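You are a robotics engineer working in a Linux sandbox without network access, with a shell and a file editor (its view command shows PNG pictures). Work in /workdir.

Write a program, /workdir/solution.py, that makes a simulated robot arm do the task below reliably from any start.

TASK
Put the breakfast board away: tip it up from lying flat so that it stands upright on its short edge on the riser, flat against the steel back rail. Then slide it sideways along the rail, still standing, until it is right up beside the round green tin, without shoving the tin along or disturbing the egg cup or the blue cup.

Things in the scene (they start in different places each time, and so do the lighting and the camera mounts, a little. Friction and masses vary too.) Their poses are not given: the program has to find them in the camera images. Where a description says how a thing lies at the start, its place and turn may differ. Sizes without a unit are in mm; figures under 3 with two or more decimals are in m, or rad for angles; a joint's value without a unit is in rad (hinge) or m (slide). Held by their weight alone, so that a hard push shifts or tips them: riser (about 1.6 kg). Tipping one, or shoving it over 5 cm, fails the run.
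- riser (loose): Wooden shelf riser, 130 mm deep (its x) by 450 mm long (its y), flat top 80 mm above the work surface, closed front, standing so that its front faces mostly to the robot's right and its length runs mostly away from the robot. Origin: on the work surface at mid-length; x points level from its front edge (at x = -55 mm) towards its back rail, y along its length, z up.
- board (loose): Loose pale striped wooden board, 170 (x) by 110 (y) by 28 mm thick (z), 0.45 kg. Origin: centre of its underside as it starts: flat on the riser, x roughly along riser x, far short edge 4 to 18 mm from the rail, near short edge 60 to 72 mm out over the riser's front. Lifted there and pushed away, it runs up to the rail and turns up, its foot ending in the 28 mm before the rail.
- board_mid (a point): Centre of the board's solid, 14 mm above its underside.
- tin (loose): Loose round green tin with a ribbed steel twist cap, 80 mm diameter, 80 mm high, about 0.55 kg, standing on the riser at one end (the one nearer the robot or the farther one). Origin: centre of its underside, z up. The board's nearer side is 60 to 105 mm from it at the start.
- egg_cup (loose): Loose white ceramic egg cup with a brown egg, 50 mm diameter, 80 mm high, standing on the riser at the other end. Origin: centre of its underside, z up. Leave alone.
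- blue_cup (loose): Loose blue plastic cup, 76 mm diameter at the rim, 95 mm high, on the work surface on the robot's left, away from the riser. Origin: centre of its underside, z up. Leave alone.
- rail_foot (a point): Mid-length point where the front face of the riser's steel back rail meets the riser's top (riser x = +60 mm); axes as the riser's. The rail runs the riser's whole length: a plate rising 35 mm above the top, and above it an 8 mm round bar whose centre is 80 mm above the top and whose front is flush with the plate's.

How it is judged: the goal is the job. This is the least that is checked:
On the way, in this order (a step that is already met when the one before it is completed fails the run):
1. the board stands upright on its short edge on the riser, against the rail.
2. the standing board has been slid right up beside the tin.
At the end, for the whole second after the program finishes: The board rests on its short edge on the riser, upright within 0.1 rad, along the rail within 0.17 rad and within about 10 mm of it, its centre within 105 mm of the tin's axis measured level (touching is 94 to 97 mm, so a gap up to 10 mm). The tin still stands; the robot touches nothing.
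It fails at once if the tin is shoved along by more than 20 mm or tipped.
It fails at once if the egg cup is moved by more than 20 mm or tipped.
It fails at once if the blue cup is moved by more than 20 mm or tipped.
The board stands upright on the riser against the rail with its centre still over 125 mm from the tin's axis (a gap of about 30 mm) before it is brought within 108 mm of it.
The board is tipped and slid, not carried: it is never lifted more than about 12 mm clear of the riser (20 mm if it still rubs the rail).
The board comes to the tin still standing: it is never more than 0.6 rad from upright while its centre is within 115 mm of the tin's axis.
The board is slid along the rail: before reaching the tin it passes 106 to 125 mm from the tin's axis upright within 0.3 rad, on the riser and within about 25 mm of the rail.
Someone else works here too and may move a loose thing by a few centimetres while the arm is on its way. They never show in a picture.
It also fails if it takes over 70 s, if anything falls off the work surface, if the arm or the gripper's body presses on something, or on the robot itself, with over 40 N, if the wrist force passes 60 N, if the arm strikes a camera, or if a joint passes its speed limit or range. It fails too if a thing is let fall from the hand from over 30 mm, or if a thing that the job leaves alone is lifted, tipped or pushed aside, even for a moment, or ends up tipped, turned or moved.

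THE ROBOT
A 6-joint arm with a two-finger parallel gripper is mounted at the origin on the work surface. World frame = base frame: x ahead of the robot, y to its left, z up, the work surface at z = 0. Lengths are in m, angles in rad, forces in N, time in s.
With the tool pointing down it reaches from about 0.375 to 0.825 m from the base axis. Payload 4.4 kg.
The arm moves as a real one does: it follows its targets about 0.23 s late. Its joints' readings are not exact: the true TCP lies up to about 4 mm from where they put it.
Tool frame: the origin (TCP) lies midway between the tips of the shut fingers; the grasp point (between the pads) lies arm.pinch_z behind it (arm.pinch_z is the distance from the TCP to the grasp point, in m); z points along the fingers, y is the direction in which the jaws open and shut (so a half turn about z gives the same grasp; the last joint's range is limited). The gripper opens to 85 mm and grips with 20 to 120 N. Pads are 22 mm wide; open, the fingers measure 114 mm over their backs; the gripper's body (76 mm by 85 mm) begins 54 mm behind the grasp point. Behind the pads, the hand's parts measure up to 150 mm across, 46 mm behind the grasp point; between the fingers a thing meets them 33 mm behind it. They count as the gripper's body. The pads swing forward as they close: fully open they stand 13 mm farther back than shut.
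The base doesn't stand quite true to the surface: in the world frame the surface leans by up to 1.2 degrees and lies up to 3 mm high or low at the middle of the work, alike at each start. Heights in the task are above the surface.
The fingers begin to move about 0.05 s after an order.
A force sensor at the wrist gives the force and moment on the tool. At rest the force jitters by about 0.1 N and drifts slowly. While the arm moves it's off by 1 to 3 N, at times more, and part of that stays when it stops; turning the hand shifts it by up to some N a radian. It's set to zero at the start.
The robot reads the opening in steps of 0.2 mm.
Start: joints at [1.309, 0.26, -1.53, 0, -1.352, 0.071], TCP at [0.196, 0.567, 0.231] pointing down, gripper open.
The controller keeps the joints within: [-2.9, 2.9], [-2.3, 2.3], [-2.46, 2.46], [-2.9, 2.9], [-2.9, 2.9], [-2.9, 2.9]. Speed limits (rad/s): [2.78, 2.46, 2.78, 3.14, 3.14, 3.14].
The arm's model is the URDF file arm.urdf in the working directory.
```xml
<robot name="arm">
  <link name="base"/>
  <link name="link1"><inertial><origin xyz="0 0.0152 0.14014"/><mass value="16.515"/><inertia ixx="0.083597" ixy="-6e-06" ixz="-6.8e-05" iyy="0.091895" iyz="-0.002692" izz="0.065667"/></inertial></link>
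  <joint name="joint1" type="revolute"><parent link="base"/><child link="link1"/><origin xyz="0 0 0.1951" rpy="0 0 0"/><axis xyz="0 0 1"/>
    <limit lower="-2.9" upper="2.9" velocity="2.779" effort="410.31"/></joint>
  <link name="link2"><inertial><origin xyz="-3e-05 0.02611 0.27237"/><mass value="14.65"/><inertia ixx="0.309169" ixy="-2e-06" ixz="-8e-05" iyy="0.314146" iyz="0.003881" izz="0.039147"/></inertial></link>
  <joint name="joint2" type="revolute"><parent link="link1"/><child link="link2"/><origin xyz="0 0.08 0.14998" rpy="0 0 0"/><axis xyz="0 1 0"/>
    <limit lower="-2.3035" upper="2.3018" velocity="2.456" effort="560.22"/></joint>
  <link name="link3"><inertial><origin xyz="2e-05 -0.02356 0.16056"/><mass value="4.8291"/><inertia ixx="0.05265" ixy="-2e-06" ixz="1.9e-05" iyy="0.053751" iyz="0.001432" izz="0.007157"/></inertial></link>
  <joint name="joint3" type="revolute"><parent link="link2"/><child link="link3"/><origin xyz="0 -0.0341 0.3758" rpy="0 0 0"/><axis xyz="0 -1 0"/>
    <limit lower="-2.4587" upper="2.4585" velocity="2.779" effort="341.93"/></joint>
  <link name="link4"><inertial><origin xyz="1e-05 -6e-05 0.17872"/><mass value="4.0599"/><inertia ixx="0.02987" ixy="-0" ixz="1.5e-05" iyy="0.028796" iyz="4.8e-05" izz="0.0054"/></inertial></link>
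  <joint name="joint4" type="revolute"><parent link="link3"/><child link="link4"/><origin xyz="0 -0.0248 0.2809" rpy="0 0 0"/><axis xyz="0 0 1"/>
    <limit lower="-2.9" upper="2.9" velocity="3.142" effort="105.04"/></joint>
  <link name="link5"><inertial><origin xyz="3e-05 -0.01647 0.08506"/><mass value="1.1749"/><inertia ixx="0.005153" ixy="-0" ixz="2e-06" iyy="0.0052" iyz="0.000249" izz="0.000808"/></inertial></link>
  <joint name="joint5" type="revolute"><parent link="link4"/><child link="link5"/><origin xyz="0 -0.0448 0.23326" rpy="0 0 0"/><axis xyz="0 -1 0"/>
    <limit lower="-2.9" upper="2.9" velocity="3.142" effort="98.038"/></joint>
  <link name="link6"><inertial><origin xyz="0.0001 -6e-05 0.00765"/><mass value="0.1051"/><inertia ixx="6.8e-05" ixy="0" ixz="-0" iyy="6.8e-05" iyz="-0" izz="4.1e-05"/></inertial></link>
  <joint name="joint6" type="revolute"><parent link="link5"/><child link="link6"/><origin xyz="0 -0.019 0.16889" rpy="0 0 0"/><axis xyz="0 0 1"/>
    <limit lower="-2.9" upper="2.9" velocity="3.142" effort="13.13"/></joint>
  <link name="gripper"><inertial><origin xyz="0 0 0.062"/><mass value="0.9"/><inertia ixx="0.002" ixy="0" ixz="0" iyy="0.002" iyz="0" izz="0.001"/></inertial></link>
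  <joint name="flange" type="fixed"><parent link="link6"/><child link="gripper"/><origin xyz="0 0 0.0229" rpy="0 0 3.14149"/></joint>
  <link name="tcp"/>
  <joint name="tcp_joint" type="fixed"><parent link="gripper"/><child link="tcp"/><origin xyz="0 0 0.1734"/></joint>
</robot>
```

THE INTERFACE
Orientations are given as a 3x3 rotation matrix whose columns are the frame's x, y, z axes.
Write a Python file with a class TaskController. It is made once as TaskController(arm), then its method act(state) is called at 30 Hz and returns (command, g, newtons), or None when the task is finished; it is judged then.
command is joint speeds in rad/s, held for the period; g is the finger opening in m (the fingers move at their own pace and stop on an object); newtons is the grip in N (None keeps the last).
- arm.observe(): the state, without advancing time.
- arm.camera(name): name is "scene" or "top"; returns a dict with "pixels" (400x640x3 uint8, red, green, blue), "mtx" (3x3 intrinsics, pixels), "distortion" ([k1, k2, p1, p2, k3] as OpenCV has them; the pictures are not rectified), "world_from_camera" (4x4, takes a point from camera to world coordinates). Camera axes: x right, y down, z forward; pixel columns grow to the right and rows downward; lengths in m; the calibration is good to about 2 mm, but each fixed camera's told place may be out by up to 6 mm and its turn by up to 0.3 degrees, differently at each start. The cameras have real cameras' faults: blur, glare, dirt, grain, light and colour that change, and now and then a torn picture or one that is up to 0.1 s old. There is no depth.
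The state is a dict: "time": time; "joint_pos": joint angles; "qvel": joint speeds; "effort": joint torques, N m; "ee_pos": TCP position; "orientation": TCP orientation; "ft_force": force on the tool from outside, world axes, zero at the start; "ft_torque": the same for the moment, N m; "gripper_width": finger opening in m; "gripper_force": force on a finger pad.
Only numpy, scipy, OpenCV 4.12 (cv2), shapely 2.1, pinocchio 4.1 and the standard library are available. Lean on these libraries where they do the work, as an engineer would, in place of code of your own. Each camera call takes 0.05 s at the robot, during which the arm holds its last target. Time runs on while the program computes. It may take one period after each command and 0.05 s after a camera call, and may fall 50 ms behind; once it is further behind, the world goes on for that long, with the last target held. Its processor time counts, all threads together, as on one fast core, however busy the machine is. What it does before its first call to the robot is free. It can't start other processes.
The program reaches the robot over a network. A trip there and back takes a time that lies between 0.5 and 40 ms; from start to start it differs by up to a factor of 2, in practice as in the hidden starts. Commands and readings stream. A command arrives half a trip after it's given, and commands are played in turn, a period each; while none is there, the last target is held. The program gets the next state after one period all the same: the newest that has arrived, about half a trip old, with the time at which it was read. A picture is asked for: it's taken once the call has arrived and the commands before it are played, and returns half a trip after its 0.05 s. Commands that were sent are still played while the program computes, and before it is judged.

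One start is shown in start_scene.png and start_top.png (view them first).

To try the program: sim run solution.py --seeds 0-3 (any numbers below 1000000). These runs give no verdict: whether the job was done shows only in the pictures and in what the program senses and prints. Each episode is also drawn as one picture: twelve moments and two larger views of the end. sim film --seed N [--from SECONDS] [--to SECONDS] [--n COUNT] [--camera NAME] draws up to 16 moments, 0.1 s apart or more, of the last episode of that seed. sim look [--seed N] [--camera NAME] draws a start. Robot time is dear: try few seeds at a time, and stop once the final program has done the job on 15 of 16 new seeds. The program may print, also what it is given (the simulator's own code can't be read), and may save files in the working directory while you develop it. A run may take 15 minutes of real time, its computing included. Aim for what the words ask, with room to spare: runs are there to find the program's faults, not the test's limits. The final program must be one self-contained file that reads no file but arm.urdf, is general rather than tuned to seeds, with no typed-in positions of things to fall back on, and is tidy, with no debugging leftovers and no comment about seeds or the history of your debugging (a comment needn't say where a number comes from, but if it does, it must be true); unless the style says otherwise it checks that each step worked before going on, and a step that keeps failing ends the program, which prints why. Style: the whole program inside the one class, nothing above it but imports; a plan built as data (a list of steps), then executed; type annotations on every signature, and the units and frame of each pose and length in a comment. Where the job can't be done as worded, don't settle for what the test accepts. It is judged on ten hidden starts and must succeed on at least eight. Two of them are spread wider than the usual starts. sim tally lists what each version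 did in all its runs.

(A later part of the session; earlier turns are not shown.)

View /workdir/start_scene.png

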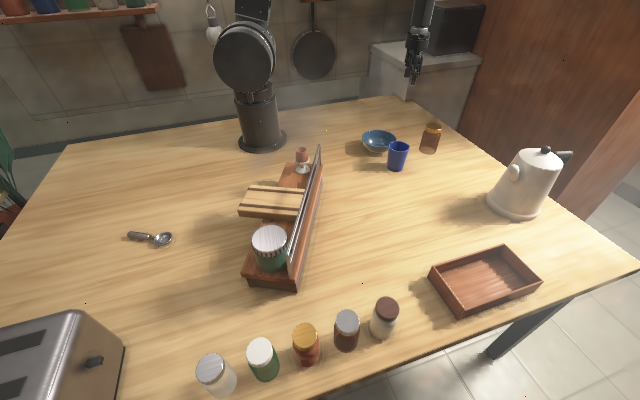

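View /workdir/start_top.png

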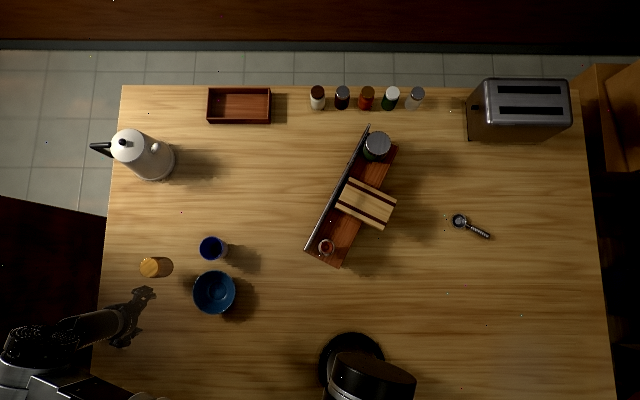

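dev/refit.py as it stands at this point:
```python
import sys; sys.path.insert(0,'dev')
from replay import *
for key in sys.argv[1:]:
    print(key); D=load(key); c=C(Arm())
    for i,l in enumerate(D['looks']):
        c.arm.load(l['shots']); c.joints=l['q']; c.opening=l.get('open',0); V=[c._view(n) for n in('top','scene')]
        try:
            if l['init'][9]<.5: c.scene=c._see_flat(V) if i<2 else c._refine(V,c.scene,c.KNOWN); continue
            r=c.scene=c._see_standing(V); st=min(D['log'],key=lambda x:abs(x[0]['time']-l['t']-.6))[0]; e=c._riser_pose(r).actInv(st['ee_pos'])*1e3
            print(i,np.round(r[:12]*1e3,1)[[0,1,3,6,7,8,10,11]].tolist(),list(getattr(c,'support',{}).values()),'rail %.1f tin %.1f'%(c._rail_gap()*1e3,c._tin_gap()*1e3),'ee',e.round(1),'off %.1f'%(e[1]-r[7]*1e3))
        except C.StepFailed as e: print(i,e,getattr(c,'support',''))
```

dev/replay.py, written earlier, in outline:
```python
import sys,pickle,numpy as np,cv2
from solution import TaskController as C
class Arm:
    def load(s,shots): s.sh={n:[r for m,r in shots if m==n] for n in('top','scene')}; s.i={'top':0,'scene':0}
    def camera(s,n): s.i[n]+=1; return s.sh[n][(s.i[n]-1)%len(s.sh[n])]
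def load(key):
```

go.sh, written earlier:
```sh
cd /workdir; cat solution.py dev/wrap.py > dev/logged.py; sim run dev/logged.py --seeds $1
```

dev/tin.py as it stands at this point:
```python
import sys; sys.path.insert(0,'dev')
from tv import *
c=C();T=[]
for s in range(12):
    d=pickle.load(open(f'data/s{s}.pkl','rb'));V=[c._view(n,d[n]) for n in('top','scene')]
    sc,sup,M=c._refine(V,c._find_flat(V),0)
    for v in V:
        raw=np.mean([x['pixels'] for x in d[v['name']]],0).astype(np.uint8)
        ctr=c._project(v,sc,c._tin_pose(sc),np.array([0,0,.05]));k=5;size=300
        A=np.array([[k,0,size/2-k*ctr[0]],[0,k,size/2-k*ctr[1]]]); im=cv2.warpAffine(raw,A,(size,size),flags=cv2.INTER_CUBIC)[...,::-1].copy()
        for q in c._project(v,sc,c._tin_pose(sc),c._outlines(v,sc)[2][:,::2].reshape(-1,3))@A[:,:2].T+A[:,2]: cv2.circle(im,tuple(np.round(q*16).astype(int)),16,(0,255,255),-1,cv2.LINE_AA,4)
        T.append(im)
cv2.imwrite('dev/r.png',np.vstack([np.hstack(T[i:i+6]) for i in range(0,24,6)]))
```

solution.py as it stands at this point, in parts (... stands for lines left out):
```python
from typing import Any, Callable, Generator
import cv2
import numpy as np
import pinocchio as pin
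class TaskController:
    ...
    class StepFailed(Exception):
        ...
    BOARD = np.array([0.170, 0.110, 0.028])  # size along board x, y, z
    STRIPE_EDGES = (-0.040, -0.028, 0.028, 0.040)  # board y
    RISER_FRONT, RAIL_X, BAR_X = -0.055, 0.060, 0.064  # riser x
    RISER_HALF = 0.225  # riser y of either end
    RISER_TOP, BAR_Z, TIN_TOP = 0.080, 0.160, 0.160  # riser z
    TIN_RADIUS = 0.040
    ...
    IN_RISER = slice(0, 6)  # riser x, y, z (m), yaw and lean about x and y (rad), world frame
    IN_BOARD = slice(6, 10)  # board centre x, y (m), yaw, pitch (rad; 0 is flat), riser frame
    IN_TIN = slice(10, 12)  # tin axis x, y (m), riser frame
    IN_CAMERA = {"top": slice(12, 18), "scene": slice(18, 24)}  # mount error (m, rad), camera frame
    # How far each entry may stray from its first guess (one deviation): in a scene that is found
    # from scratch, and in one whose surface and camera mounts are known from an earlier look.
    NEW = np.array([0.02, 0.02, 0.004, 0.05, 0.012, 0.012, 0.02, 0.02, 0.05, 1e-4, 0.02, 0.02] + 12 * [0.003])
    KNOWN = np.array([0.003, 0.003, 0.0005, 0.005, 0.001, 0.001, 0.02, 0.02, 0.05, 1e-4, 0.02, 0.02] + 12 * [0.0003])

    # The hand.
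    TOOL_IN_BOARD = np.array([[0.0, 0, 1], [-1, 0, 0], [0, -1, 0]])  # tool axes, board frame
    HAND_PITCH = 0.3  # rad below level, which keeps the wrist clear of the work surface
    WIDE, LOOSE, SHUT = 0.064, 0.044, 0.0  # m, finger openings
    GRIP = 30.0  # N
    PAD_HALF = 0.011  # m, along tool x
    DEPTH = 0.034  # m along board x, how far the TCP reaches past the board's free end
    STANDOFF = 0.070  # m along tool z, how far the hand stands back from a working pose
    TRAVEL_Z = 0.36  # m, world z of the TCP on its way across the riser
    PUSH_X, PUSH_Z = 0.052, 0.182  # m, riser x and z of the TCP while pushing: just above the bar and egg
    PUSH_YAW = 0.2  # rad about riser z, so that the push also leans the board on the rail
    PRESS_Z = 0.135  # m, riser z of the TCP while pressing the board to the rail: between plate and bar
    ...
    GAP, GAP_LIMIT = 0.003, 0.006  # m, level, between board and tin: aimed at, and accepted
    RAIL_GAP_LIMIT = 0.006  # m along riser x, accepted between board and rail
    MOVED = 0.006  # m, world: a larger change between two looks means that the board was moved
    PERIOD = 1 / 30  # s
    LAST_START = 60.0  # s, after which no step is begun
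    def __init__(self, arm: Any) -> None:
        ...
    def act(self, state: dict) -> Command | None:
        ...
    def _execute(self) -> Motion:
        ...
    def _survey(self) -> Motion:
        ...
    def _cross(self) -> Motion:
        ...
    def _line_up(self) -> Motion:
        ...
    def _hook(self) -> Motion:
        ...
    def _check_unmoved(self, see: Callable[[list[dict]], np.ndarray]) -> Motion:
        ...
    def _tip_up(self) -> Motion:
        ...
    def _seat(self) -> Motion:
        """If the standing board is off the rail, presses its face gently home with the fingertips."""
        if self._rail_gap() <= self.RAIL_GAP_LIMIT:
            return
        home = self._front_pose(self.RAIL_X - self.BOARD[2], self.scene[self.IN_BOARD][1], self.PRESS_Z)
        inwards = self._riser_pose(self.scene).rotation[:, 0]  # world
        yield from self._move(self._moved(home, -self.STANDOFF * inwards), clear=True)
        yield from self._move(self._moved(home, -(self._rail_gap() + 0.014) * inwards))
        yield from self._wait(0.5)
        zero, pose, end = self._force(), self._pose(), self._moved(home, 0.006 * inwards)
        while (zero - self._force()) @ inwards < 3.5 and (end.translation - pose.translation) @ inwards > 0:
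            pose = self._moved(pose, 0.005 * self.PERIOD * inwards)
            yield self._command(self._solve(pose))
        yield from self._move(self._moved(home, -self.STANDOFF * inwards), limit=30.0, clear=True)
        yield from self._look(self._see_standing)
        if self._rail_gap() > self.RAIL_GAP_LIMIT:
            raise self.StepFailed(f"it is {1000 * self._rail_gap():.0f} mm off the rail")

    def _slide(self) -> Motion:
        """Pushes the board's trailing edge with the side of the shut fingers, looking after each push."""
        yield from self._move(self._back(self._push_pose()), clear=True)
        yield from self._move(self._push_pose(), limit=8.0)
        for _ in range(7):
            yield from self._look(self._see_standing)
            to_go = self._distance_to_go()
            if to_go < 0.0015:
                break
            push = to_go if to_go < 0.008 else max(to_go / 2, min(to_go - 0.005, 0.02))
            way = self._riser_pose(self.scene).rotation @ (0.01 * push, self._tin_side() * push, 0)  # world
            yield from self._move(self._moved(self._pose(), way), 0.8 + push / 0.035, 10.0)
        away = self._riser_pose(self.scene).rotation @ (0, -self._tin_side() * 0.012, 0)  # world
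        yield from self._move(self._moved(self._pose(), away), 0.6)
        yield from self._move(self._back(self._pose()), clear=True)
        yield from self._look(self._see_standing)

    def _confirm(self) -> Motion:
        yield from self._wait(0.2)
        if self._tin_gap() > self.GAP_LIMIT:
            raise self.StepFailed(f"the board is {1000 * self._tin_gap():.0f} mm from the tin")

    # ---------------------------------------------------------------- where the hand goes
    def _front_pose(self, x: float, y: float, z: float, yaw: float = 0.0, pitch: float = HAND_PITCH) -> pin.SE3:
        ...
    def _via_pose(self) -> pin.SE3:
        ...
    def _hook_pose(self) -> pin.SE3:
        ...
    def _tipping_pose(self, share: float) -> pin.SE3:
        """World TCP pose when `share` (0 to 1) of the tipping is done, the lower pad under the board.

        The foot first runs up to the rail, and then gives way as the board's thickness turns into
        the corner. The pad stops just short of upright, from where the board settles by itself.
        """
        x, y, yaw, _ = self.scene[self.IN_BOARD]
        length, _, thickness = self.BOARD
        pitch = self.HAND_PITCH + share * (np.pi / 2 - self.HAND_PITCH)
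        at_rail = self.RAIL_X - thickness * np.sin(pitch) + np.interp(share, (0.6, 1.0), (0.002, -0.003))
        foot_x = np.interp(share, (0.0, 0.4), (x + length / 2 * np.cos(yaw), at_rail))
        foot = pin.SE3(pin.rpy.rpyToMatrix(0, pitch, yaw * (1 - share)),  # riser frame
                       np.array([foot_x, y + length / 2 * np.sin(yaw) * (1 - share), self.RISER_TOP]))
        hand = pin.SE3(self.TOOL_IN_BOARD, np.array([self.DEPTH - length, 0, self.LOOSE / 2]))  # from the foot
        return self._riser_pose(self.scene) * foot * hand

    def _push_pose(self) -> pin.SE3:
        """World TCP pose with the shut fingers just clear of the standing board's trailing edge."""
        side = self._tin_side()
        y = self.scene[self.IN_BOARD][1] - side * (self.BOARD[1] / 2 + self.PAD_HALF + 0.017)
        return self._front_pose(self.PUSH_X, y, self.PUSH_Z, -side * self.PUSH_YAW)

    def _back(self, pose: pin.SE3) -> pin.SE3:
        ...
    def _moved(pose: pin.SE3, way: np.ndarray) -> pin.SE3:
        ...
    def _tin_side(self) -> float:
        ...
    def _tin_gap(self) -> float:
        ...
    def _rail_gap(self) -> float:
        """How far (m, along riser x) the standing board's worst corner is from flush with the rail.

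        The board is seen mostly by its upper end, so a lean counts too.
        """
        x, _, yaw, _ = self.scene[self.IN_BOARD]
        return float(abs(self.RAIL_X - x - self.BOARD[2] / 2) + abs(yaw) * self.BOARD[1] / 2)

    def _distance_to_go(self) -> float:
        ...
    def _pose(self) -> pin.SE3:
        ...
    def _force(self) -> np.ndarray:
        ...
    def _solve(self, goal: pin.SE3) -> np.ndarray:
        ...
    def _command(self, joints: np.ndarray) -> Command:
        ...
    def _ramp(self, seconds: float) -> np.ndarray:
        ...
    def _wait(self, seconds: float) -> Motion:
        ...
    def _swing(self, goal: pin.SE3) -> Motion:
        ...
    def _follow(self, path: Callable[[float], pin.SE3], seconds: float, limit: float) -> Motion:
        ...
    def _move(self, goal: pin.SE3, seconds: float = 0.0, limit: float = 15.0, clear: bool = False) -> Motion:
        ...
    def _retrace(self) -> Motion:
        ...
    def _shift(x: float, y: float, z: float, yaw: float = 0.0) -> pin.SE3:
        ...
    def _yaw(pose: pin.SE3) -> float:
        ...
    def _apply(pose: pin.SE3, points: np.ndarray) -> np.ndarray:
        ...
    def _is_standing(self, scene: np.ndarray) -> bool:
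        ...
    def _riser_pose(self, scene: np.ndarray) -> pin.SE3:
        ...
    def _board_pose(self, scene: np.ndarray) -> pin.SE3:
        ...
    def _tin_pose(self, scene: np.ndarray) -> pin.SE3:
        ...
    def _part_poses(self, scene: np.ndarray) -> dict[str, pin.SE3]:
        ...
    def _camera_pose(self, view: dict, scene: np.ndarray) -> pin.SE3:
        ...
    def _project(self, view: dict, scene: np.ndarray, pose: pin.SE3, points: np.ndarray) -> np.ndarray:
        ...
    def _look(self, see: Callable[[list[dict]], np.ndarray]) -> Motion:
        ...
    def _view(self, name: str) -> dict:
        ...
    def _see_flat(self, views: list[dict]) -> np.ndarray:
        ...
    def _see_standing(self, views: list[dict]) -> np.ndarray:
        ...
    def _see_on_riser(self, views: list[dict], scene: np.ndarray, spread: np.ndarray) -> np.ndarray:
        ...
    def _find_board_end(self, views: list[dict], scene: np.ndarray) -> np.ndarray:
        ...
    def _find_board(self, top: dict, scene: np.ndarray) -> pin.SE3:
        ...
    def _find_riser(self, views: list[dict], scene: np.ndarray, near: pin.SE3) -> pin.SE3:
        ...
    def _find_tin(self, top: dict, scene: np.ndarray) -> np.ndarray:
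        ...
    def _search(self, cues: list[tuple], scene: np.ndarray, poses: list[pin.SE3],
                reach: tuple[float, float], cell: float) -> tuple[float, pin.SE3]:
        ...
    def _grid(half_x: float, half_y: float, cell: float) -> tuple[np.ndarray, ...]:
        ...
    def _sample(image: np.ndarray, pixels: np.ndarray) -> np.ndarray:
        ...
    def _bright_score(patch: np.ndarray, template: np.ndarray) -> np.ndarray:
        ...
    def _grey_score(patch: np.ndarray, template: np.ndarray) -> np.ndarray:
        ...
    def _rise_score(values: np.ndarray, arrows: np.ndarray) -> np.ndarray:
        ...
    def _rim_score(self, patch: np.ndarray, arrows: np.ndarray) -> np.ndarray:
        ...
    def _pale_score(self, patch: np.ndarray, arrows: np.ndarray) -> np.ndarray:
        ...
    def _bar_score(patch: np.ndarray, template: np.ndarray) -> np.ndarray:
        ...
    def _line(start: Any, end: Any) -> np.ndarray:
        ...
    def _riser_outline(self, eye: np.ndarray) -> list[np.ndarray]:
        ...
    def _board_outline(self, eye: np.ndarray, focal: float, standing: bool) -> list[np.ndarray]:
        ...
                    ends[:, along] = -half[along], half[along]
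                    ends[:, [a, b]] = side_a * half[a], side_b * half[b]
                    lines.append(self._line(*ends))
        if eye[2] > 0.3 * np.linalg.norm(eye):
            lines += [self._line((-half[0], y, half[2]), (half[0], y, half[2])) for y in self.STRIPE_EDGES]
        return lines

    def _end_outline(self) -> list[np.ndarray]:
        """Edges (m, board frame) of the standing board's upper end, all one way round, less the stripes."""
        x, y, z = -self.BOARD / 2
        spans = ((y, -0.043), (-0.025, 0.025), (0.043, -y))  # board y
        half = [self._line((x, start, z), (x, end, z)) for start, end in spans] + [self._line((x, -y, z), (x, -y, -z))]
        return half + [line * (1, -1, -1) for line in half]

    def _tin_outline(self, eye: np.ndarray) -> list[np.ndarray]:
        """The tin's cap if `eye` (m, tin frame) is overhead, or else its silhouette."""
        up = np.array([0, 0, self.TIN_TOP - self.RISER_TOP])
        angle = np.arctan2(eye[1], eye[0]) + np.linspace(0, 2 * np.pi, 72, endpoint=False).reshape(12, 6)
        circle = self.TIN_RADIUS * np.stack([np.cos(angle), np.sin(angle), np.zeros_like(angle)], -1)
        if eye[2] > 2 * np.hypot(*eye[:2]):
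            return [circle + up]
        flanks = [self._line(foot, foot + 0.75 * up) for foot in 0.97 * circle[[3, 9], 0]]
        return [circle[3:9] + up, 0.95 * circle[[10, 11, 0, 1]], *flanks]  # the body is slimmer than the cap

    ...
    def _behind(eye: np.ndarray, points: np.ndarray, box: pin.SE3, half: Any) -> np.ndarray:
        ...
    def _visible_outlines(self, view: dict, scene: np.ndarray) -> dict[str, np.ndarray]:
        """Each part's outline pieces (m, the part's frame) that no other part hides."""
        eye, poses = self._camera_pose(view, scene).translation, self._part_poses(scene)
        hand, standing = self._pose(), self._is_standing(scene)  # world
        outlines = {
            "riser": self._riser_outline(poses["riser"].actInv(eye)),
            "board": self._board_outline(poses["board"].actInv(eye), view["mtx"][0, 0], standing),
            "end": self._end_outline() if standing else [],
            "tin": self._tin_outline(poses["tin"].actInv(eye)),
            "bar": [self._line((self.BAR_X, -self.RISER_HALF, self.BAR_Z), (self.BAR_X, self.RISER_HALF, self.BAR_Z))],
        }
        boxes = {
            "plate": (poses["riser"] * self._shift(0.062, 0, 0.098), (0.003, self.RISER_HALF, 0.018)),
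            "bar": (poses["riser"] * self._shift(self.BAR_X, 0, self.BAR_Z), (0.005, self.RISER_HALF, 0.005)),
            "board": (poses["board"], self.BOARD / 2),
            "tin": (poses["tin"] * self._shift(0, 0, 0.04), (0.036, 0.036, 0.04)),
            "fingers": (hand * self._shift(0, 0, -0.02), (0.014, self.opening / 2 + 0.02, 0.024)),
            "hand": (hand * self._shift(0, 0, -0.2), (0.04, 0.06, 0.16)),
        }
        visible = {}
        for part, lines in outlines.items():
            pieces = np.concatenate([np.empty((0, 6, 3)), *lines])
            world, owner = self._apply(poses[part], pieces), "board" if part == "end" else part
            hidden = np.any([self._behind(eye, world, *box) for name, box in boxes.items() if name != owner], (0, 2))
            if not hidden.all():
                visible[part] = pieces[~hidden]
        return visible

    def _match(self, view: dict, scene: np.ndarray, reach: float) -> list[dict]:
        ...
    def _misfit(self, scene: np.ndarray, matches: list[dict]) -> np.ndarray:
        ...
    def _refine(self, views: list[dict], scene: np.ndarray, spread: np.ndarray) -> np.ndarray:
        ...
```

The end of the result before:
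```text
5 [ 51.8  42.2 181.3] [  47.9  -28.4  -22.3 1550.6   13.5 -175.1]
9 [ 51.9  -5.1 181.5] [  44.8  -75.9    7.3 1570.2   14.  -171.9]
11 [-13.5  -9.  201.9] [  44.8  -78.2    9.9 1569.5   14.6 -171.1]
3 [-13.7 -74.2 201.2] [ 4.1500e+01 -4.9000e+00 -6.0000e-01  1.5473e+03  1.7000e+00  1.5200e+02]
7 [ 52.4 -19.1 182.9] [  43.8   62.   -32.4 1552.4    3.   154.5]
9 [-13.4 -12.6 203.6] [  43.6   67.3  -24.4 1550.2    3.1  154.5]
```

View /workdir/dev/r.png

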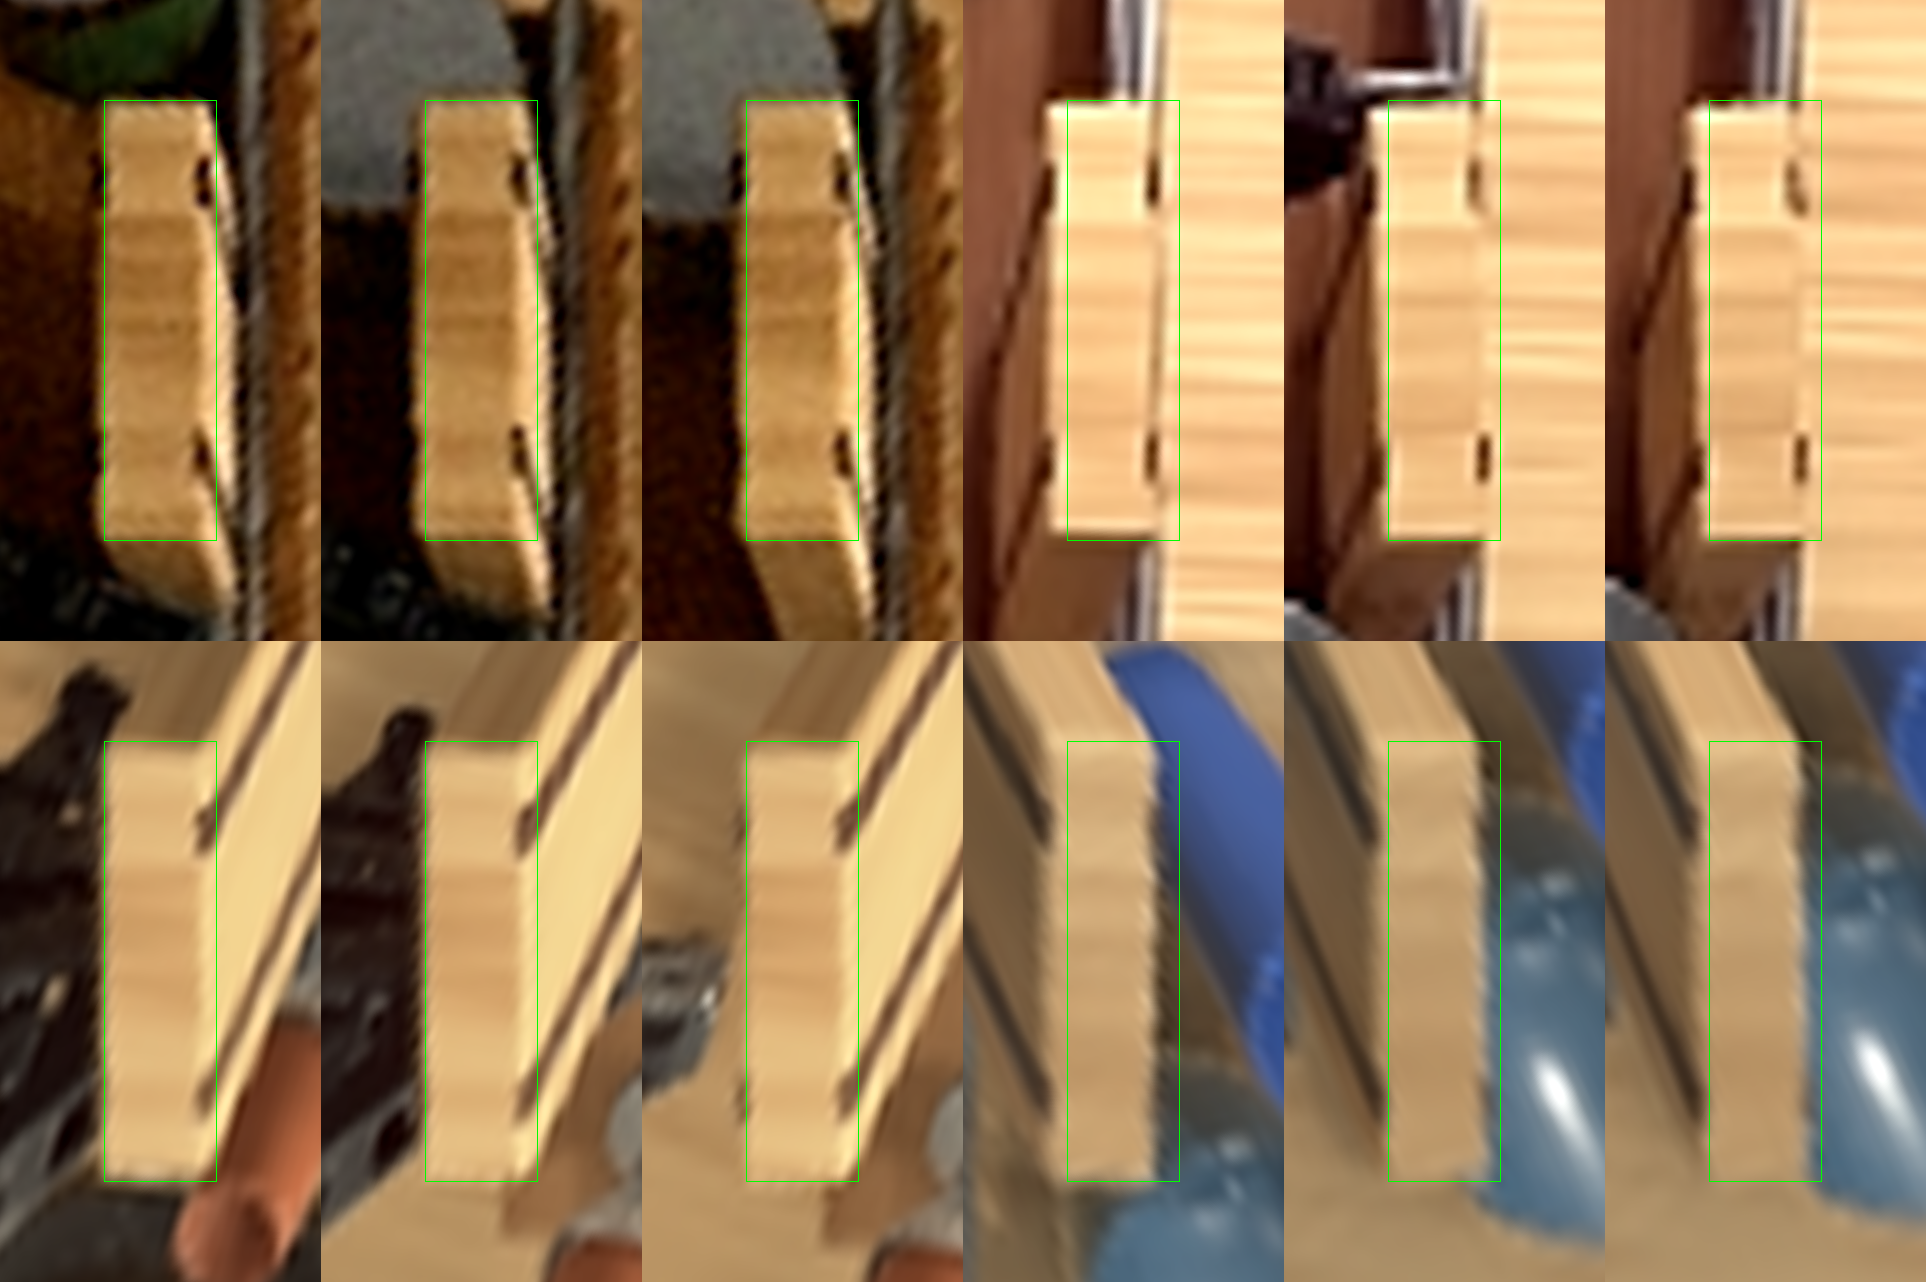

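```bash
cd /workdir; python3 - <<'E'
s=open('solution.py').read()
def rep(a,b):
    global s
    assert a in s,a
    s=s.replace(a,b)
a=s.index("    def _end_outline"); b=s.index("    def _tin_outline")
s=s[:a]+'''    def _end_outline(self, eye: np.ndarray) -> list[np.ndarray]:
        """Edges of the standing board's upper end, all one way round, seen from `eye` (m, board frame).

        The stripes' ends are left out, and so is the edge above a broad face that is in view.
        """
        x, y, z = -self.BOARD / 2
        spans = ((y, -0.043), (-0.025, 0.025), (0.043, -y))  # board y
        lines = []
        for side in (1, -1):
            lines.append(self._line((x, -side * y, side * z), (x, -side * y, -side * z)))
            if side * eye[2] > z - 0.01:
                lines += [self._line((x, side * start, side * z), (x, side * end, side * z)) for start, end in spans]
        return lines

'''+s[b:]
rep('self._end_outline() if','self._end_outline(poses["end"].actInv(eye)) if')
rep("0.02, 0.02, 0.05, 1e-4, 0.02, 0.02] + 12 * [0.0003]","0.02, 0.02, 0.03, 0.02, 0.02, 0.02] + 12 * [0.0003]")
rep('''        x, _, yaw, _ = self.scene[self.IN_BOARD]
        return float(abs(self.RAIL_X - x - self.BOARD[2] / 2)''','''        x, _, yaw, pitch = self.scene[self.IN_BOARD]
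        end_x = x - self.BOARD[0] / 2 * np.cos(pitch)
        return float(abs(self.RAIL_X - end_x - self.BOARD[2] / 2)''')
rep('''        """How far (m, along riser x) the standing board's worst corner is from flush with the rail.

        The board is seen mostly by its upper end, so a lean counts too.
        """''','''        """How far (m, along riser x) the standing board's upper end is from flush with the rail, at worst."""''')
rep("(0.002, -0.003)","(0.002, -0.007)")
rep("self.PAD_HALF + 0.017)","self.PAD_HALF + 0.028)")
rep("0.005 * self.PERIOD * inwards","0.004 * self.PERIOD * inwards")
rep('''        yield from self._move(self._push_pose(), limit=8.0)
        for _ in range(7):
''','''        yield from self._move(self._push_pose(), limit=8.0)
        yield from self._push(0.015)
        for _ in range(7):
''')
a=s.index("            push = to_go if"); b=s.index("        yield from self._move(self._back(self._pose()), clear=True)\n        yield from self._look(self._see_standing)\n\n    def _confirm")
s=s[:a]+'''            yield from self._push(to_go if to_go < 0.008 else max(to_go / 2, min(to_go - 0.005, 0.02)))
        yield from self._push(-0.012)
'''+s[b:]
rep('''    def _confirm(''','''    def _push(self, distance: float) -> Motion:
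        """Moves the hand `distance` m along the rail towards the tin, bearing very slightly on the rail."""
        way = self._riser_pose(self.scene).rotation @ (0.01 * distance, self._tin_side() * distance, 0)  # world
        yield from self._move(self._moved(self._pose(), way), 0.7 + abs(distance) / 0.035, 10.0)

    def _confirm(''')
open('solution.py','w').write(s)
E
python3 dev/refit.py 0.33511 0.32832 0.31069 0.32208 0.31173 | cut -c1-125
```

```text
0.33511
3 [482.9, 60.5, 1361.3, 43.9, -5.8, 3.8, 4.9, -148.7] [0.96, 0.77, 0.96] rail 2.8 tin 52.0 ee [-13.8  67.6 202.6] off 73.4
4 [482.8, 60.5, 1360.8, 43.6, -5.8, 0.1, 5.1, -149.0] [0.93, 0.74, 0.96] rail 2.6 tin 52.3 ee [ 52.1  77.1 183.1] off 82.9
5 [483.0, 60.5, 1361.0, 45.9, -18.5, -6.4, 5.1, -149.1] [0.98, 0.63, 0.92] rail 1.0 tin 40.3 ee [ 53.1  49.5 182.9] off 68.0
6 [483.0, 60.5, 1361.3, 45.3, -39.7, -7.5, 5.2, -148.4] [0.96, 0.59, 0.96] rail 1.5 tin 20.1 ee [ 53.6  28.1 182.6] off 67.8
7 [483.0, 60.5, 1361.5, 46.0, -57.0, 4.4, 5.0, -148.7] [0.89, 0.86, 0.96] rail 0.4 tin 5.5 ee [ 54.1  11.1 182.3] off 68.1
8 [482.9, 60.4, 1361.9, 45.1, -61.4, -3.9, 5.3, -148.5] [0.9, 0.81, 0.96] rail 0.9 tin 1.8 ee [ 54.5   6.6 182.3] off 68.0
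9 [482.8, 60.4, 1362.2, 44.3, -61.7, 8.0, 5.2, -148.9] [0.94, 0.68, 0.91] rail 2.1 tin 1.9 ee [-11.    5.2 203.1] off 66.9
0.32832
3 [535.2, 9.5, 1103.5, 44.8, 16.9, -0.4, 10.6, -165.9] [0.89, 0.82, 0.95] rail 1.5 tin 89.6 ee [-14.   82.1 203.4] off 65.1
4 [535.1, 9.3, 1103.7, 44.8, 17.6, 0.8, 10.9, -165.7] [0.92, 0.74, 0.91] rail 1.6 tin 90.0 ee [ 52.1  98.8 182.9] off 81.2
5 [535.1, 9.4, 1103.9, 45.5, -9.9, -2.4, 10.6, -165.7] [0.89, 0.9, 0.95] rail 1.0 tin 63.0 ee [ 52.6  54.2 183.3] off 64.1
6 [535.1, 9.4, 1104.7, 45.1, -41.6, 0.7, 10.7, -165.8] [0.93, 0.92, 0.91] rail 0.7 tin 32.4 ee [ 53.   22.4 183.1] off 64.0
7 [535.1, 9.4, 1105.6, 45.2, -61.2, 1.2, 11.1, -165.1] [0.94, 0.96, 0.9] rail 1.2 tin 13.2 ee [ 53.2   2.3 183.2] off 63.5
8 [535.0, 9.4, 1104.8, 45.3, -66.5, 2.9, 11.1, -165.4] [0.95, 0.96, 0.9] rail 1.3 tin 8.6 ee [ 53.5  -2.2 183.4] off 64.4
9 [535.2, 9.4, 1104.4, 45.2, -72.0, 4.2, 10.9, -165.6] [0.9, 0.95, 0.86] rail 1.6 tin 3.9 ee [ 53.4  -7.5 183.2] off 64.5
10 [535.1, 9.4, 1104.5, 45.4, -71.8, 1.2, 11.1, -165.1] [0.93, 0.94, 0.9] rail 1.0 tin 3.7 ee [-12.3  -8.7 203.4] off 63.0
0.31069
3 [613.1, 157.6, 1528.5, 41.3, -3.3, -5.9, 2.8, 153.9] [0.88, 0.91, 1.0] rail 6.4 tin 66.3 ee [-13.5 -71.9 203. ] off -68.6
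4 [613.1, 157.2, 1529.0, 42.1, -4.2, 2.7, 3.2, 153.8] [0.95, 0.95, 1.0] rail 5.4 tin 67.0 ee [ 52.4 -86.1 183. ] off -81.9
5 [612.8, 157.3, 1528.5, 44.0, 30.0, -17.9, 3.5, 153.9] [0.89, 0.73, 1.0] rail 4.1 tin 34.6 ee [ 52.7 -51.9 183.8] off -81.9
6 [613.0, 157.3, 1528.6, 44.1, 50.1, -22.8, 3.3, 153.9] [0.91, 0.74, 1.0] rail 4.5 tin 16.7 ee [ 52.8 -31.7 183.7] off -81.8
7 [612.7, 157.3, 1528.6, 43.8, 62.1, -23.2, 3.5, 153.9] [0.9, 0.79, 1.0] rail 4.8 tin 6.5 ee [ 52.9 -19.1 183.4] off -81.2
8 [612.6, 157.3, 1528.6, 43.9, 67.7, -17.8, 3.8, 153.6] [0.91, 0.7, 0.91] rail 4.4 tin 1.8 ee [ 52.9 -13.5 183.4] off -81.2
9 [612.6, 157.5, 1527.7, 43.1, 68.1, -24.6, 3.8, 154.5] [0.92, 0.73, 0.91] rail 5.3 tin 2.2 ee [-12.6 -11.9 204.6] off -80.0
0.32208
3 [494.1, -101.4, 1140.5, 43.6, 1.8, 9.4, 13.7, -176.3] [0.99, 0.89, 0.73] rail 2.4 tin 84.5 ee [-13.2  75.1 203.5] off 73.3
4 [494.1, -101.4, 1140.6, 43.8, 1.5, 13.7, 13.6, -175.9] [0.97, 0.89, 0.73] rail 2.9 tin 83.8 ee [ 52.2  83.7 182.6] off 82.2
5 [494.1, -101.5, 1140.8, 47.2, -27.2, -32.4, 14.0, -176.0] [0.96, 0.92, 0.72] rail 2.7 tin 55.5 ee [ 52.6  41.8 182.5] off 6
6 [494.0, -101.5, 1140.4, 47.8, -53.3, -43.0, 14.5, -175.5] [0.94, 0.9, 0.85] rail 3.6 tin 29.4 ee [ 52.9  15.3 182.4] off 68
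7 [494.0, -101.8, 1140.7, 45.3, -73.6, 10.6, 14.7, -175.1] [0.94, 0.92, 0.78] rail 1.3 tin 9.6 ee [ 53.3  -4.5 182.3] off 69.
8 [494.1, -101.9, 1140.6, 45.1, -77.6, 11.4, 14.7, -174.5] [0.94, 0.89, 0.88] rail 1.2 tin 5.4 ee [ 53.5  -8.6 182.4] off 69.
9 [494.2, -101.9, 1140.4, 45.1, -79.1, 7.7, 14.7, -174.2] [0.93, 0.89, 0.83] rail 1.4 tin 3.7 ee [ 53.5 -10.4 182.6] off 68.7
10 [494.2, -102.1, 1140.5, 45.3, -81.3, 2.8, 14.8, -173.8] [0.94, 0.91, 0.93] rail 0.9 tin 1.3 ee [ 53.9 -12.4 182.6] off 68.
11 [494.0, -101.9, 1140.8, 45.2, -81.6, 8.0, 14.8, -174.2] [0.97, 0.96, 0.94] rail 0.8 tin 1.3 ee [-11.9 -13.8 203.4] off 67.
0.31173
3 [584.6, -46.1, 1137.5, 44.9, -6.1, 2.8, 18.1, 146.1] [0.85, 0.86, 0.92] rail 1.5 tin 58.2 ee [-13.8 -73.7 203. ] off -67.6
4 [584.6, -46.1, 1137.7, 43.7, -7.1, -6.9, 18.2, 146.4] [0.82, 1.0, 1.0] rail 1.9 tin 59.5 ee [ 52.2 -89.4 183.2] off -82.3
5 [584.6, -46.1, 1137.8, 43.6, 19.0, -17.1, 18.2, 148.1] [0.81, 0.98, 0.91] rail 2.4 tin 35.4 ee [ 52.4 -60.2 182.9] off -79.
6 [584.7, -46.0, 1137.6, 43.9, 39.1, -14.3, 18.6, 147.4] [0.87, 0.98, 0.82] rail 1.6 tin 15.0 ee [ 52.5 -40.3 182.6] off -79.
7 [584.5, -46.0, 1137.8, 44.7, 47.7, -13.4, 18.5, 147.0] [0.88, 0.98, 0.8] rail 1.7 tin 6.2 ee [ 52.5 -31.9 182.4] off -79.6
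8 [584.6, -45.9, 1137.9, 43.4, 51.2, -21.9, 18.2, 146.3] [0.88, 0.97, 0.89] rail 2.7 tin 2.5 ee [ 52.4 -28.5 182.6] off -79.7
9 [584.5, -45.9, 1137.2, 44.2, 51.8, -10.8, 18.4, 146.6] [0.86, 0.86, 0.9] rail 1.9 tin 2.1 ee [-13.  -27.6 203.3] off -79.3
10 [584.6, -45.7, 1136.9, 44.0, 51.8, -9.0, 18.2, 147.9] [0.87, 0.84, 0.7] rail 1.2 tin 3.4 ee [-38.3  51.8 135.3] off 0.0
11 [584.6, -45.7, 1136.7, 44.4, 51.7, -8.6, 18.3, 148.4] [0.84, 0.85, 0.82] rail 1.2 tin 3.9 ee [-38.1  51.9 135.8] off 0.2
```

```bash
cd /workdir; cat > dev/neg.py <<'E'
import sys; sys.path.insert(0,'dev')
from replay import *
for s in range(12):
    d=pickle.load(open(f'data/s{s}.pkl','rb')); c=C(Arm()); c.arm.load([(n,r) for n in('top','scene') for r in d[n]]); c.joints=d['state']['joint_pos']
    V=[c._view(n) for n in('top','scene')]; c.scene=c._see_flat(V); sup=c.support
    try: c._see_standing(V); r='ACCEPTED'
    except C.StepFailed as e: r=''
    print(s,sup,round(c.end_score,2),c.support,r)
E
python3 dev/neg.py; bash dev/go.sh 5-10 | sed 's/peaks (.*limit)//'
```

```text
0 {'riser': 0.88, 'board': 0.95, 'tin': 0.95} 0.5 {'riser': 0.81, 'board': 0.38} 
1 {'riser': 0.93, 'board': 0.94, 'tin': 0.96} 0.85 {'riser': 0.89, 'board': 0.28} 
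2 {'riser': 0.94, 'board': 0.98, 'tin': 0.68} 0.53 {'riser': 0.84, 'board': 0.3} 
3 {'riser': 0.95, 'board': 1.0, 'tin': 0.96} 0.57 {'riser': 0.87, 'board': 0.44} 
4 {'riser': 0.9, 'board': 0.96, 'tin': 1.0} 0.55 {'riser': 0.81, 'board': 0.39} 
5 {'riser': 0.88, 'board': 0.96, 'tin': 0.92} 0.63 {'riser': 0.85, 'board': 0.51, 'tin': 0.92} ACCEPTED
6 {'riser': 0.89, 'board': 0.93, 'tin': 0.92} 0.45 {'riser': 0.85, 'board': 0.51, 'tin': 0.96} ACCEPTED
7 {'riser': 0.92, 'board': 0.91, 'tin': 0.96} 0.5 {'riser': 0.83, 'board': 0.42} 
8 {'riser': 0.98, 'board': 0.96, 'tin': 1.0} 0.37 {'riser': 0.94, 'board': 0.43} 
9 {'riser': 0.94, 'board': 0.92, 'tin': 0.8} 0.59 {'riser': 0.86, 'board': 0.43} 
10 {'riser': 0.88, 'board': 0.97, 'tin': 1.0} 0.47 {'riser': 0.8, 'board': 0.36} 
11 {'riser': 0.89, 'board': 0.99, 'tin': 0.95} 0.4 {'riser': 0.79, 'board': 0.35} 
seed 5: ran (39.12 s, 0.66 s of it while the program computed)
  : {'wrist_N': 3.8, 'joint_speed': 0.37}
  printed:
    t0.4 [502, 110, -3, 1230, 14, -1, -37, -3, -65, 0, 6, -156] [0.9, 0.96, 0.88] 0
    t7.2 [502, 110, -3, 1231, 14, -3, -37, -3, -69, 0, 5, -156] [0.88, 0.98, 0.88] 0
    t9.6 [502, 110, -3, 1231, 14, -3, -38, -4, -68, 2, 5, -156] [0.91, 0.98, 0.81] 0
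    t22.9 [503, 110, -3, 1229, 14, -3, 47, -7, -3, 1563, 5, -155] [0.91, 0.89, 0.88] 1.04
    t26.1 [503, 110, -3, 1229, 14, -3, 47, -7, -2, 1564, 5, -155] [0.98, 0.92, 0.81] 1.08
    t28.5 [503, 110, -3, 1229, 14, -3, 47, -23, 2, 1561, 5, -155] [0.93, 0.9, 0.92] 1.05
    t30.7 [503, 110, -3, 1228, 14, -3, 47, -45, -3, 1563, 5, -155] [0.95, 0.88, 0.81] 1.09
    t32.7 [503, 110, -3, 1229, 14, -3, 46, -62, -2, 1568, 6, -155] [0.97, 0.98, 0.79] 1.08
    t34.4 [503, 110, -3, 1229, 14, -3, 46, -66, 0, 1570, 6, -154] [0.97, 0.94, 0.86] 1.08
    t37.1 [503, 110, -3, 1230, 14, -3, 46, -66, 1, 1564, 6, -155] [0.87, 0.92, 0.86] 1.1
    Done: the board stands 3.0 mm from the tin and 0.3 mm from the rail.
    log 0.32070
seed 6: ran (41.25 s, 0.58 s of it while the program computed)
  : {'wrist_N': 6.22, 'joint_speed': 0.38}
  printed:
    t0.4 [512, 62, -1, 1274, 10, -2, -32, 5, -22, 0, 8, -171] [0.91, 0.94, 1.0] 0
    t7.3 [511, 62, -2, 1273, 7, -2, -32, 5, -23, 0, 8, -172] [0.84, 0.97, 0.96] 0
    t9.7 [511, 62, -2, 1273, 7, -2, -32, 5, -25, -5, 8, -172] [0.88, 0.96, 1.0] 0
    t23.0 [511, 62, -2, 1273, 7, -2, 46, 4, -12, 1558, 8, -172] [0.83, 0.8, 0.96] 1.01
    t26.2 [511, 62, -2, 1272, 7, -2, 44, 6, 1, 1572, 8, -172] [0.91, 0.7, 0.92] 1.05
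    t28.9 [511, 62, -2, 1271, 7, -2, 45, -25, -10, 1567, 8, -172] [0.84, 0.78, 0.92] 1.22
    t31.3 [511, 63, -2, 1271, 7, -2, 45, -53, -4, 1578, 8, -173] [0.84, 0.87, 0.88] 1.17
    t33.3 [511, 63, -2, 1271, 7, -2, 45, -73, 1, 1580, 8, -172] [0.81, 0.93, 0.96] 1.15
    t35.0 [511, 62, -2, 1274, 7, -2, 45, -78, 2, 1576, 8, -172] [0.86, 0.91, 0.83] 1.17
    t36.6 [511, 62, -2, 1274, 7, -2, 45, -82, -1, 1576, 8, -172] [0.88, 0.95, 0.87] 1.17
    t39.3 [511, 63, -2, 1273, 7, -2, 46, -82, 2, 1561, 8, -172] [0.82, 0.85, 0.96] 1.09
    Done: the board stands 2.3 mm from the tin and 0.8 mm from the rail.
    log 0.34785
seed 7: ran (36.74 s, 0.58 s of it while the program computed)
  : {'wrist_N': 3.51, 'joint_speed': 0.37}
  printed:
    t0.4 [587, 77, -1, 1202, 7, -1, -38, 11, 50, 0, 10, 160] [0.92, 0.9, 0.96] 0
    t7.2 [587, 77, -1, 1201, 7, -1, -37, 12, 49, 0, 10, 161] [0.89, 0.92, 0.91] 0
    t9.6 [587, 77, -1, 1201, 7, -1, -37, 12, 51, -2, 10, 161] [0.91, 0.9, 0.87] 0
    t22.8 [587, 77, -1, 1202, 7, -1, 45, 19, -6, 1553, 10, 161] [0.89, 0.83, 0.95] 1.43
    t26.0 [587, 77, -1, 1203, 7, -1, 45, 18, -3, 1553, 10, 161] [0.86, 0.93, 0.93] 1.45
    t28.3 [587, 77, -2, 1204, 7, -1, 45, 43, -8, 1560, 10, 161] [0.85, 0.88, 0.92] 1.45
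    t30.4 [587, 77, -2, 1204, 7, -1, 45, 63, -8, 1556, 10, 162] [0.88, 0.91, 0.92] 1.46
    t32.1 [587, 77, -1, 1203, 7, -1, 45, 70, -8, 1559, 10, 161] [0.89, 0.86, 0.91] 1.44
    t34.8 [587, 77, -1, 1203, 7, -1, 45, 70, -6, 1555, 10, 161] [0.87, 0.86, 0.94] 1.43
    Done: the board stands 1.6 mm from the tin and 2.5 mm from the rail.
    log 0.30758
seed 8: ran (38.85 s, 0.53 s of it while the program computed)
  : {'wrist_N': 4.14, 'joint_speed': 0.36}
  printed:
    t0.4 [458, 197, -1, 1452, 6, -8, -34, -4, -13, 0, 4, -160] [0.98, 0.96, 1.0] 0
    t7.0 [458, 197, -1, 1451, 8, -7, -35, -3, -18, 0, 4, -159] [0.95, 0.97, 1.0] 0
    t9.3 [459, 197, -1, 1451, 8, -7, -34, -3, -17, -3, 4, -160] [0.98, 0.98, 1.0] 0
    t22.7 [458, 197, -1, 1452, 8, -7, 45, -3, -17, 1552, 4, -160] [0.98, 0.74, 1.0] 1.06
    t25.9 [458, 197, -1, 1452, 8, -7, 44, -3, -1, 1554, 3, -160] [1.0, 0.81, 0.96] 1.11
    t28.4 [458, 197, -1, 1451, 9, -7, 46, -29, -10, 1548, 3, -160] [0.97, 0.91, 0.96] 1.19
    t30.6 [458, 197, -1, 1451, 9, -7, 46, -51, -1, 1551, 3, -160] [0.97, 0.87, 0.96] 1.18
    t32.5 [458, 197, -1, 1451, 9, -7, 45, -67, 7, 1559, 3, -160] [1.0, 0.83, 0.96] 1.07
    t34.2 [458, 197, -1, 1452, 9, -7, 44, -74, 3, 1565, 4, -159] [1.0, 0.9, 0.95] 1.11
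    t36.9 [458, 197, -1, 1451, 9, -7, 46, -74, -22, 1558, 3, -160] [0.97, 0.85, 0.95] 0.97
    Done: the board stands 1.7 mm from the tin and 2.8 mm from the rail.
    log 0.34267
seed 9: ran (41.65 s, 0.54 s of it while the program computed)
  : {'wrist_N': 5.49, 'joint_speed': 0.39}
  printed:
    t0.4 [507, -74, -2, 1447, 19, -6, -34, 15, 60, 0, 10, -172] [0.91, 0.92, 0.8] 0
    t7.5 [505, -74, -2, 1446, 18, -4, -32, 15, 63, 0, 10, -173] [0.93, 0.95, 0.81] 0
    t9.9 [505, -74, -2, 1445, 18, -4, -32, 14, 63, 2, 9, -173] [0.89, 0.97, 0.77] 0
    t23.0 [503, -73, -2, 1445, 18, -4, 46, 17, 9, 1570, 9, -175] [0.89, 0.91, 0.8] 1.31
    t26.2 [503, -73, -2, 1445, 18, -4, 45, 16, 2, 1564, 9, -175] [0.9, 0.8, 0.77] 1.34
    t29.2 [502, -73, -2, 1447, 18, -4, 46, -21, 12, 1578, 9, -175] [0.83, 0.93, 0.85] 1.32
    t31.6 [502, -73, -2, 1447, 18, -4, 47, -54, 10, 1568, 9, -176] [0.85, 0.92, 0.83] 1.32
    t33.7 [500, -72, -3, 1448, 18, -4, 46, -75, 5, 1578, 9, -178] [0.87, 0.85, 0.83] 1.16
    t35.4 [498, -73, -3, 1448, 18, -4, 47, -83, -2, 1573, 9, -179] [0.85, 0.67, 0.83] 1.1
    t37.0 [498, -72, -3, 1449, 18, -4, 45, -88, 2, 1573, 9, -179] [0.82, 0.67, 0.81] 1.1
    t39.7 [496, -72, -3, 1449, 18, -4, 45, -91, 1, 1579, 9, -181] [0.82, 0.77, 0.81] 1.08
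    Done: the board stands 2.2 mm from the tin and 0.2 mm from the rail.
    log 0.32103
seed 10: ran (39.66 s, 0.57 s of it while the program computed)
  : {'wrist_N': 4.55, 'joint_speed': 0.38}
  printed:
    t0.4 [580, -2, -3, 1162, 15, -7, -34, -12, 48, 0, 13, 184] [0.87, 0.97, 1.0] 0
    t7.3 [580, -2, -3, 1163, 18, -8, -34, -12, 46, 0, 13, 183] [0.84, 0.97, 1.0] 0
    t9.8 [580, -2, -3, 1162, 18, -8, -34, -12, 51, 1, 13, 184] [0.87, 0.96, 1.0] 0
    t22.9 [581, -1, -3, 1162, 18, -9, 46, -6, -3, 1571, 12, 183] [0.85, 0.92, 1.0] 1.27
    t26.2 [580, -1, -3, 1162, 18, -9, 46, -7, -5, 1572, 12, 183] [0.91, 0.98, 1.0] 1.29
    t29.1 [580, -1, -3, 1161, 19, -9, 46, 39, -5, 1575, 13, 184] [0.9, 0.93, 1.0] 1.31
    t31.3 [580, -2, -3, 1160, 19, -9, 46, 64, -9, 1576, 12, 183] [0.9, 0.97, 1.0] 1.26
    t33.4 [581, -2, -3, 1160, 19, -9, 47, 86, -1, 1570, 13, 184] [0.88, 0.84, 1.0] 1.31
    t35.0 [581, -2, -3, 1160, 19, -9, 46, 90, -10, 1577, 12, 184] [0.81, 0.98, 1.0] 1.35
    t37.8 [581, -2, -3, 1161, 19, -9, 47, 90, -9, 1574, 13, 184] [0.83, 0.98, 1.0] 1.33
    Done: the board stands 3.5 mm from the tin and 1.7 mm from the rail.
    log 0.34743
seed 5 drawn, picture: /workdir/pics/film_27_5.png
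seed 6 drawn, picture: /workdir/pics/film_27_6.png
seed 7 drawn, picture: /workdir/pics/film_27_7.png
seed 8 drawn, picture: /workdir/pics/film_27_8.png
seed 9 drawn, picture: /workdir/pics/film_27_9.png
seed 10 drawn, picture: /workdir/pics/film_27_10.png
6 run
```

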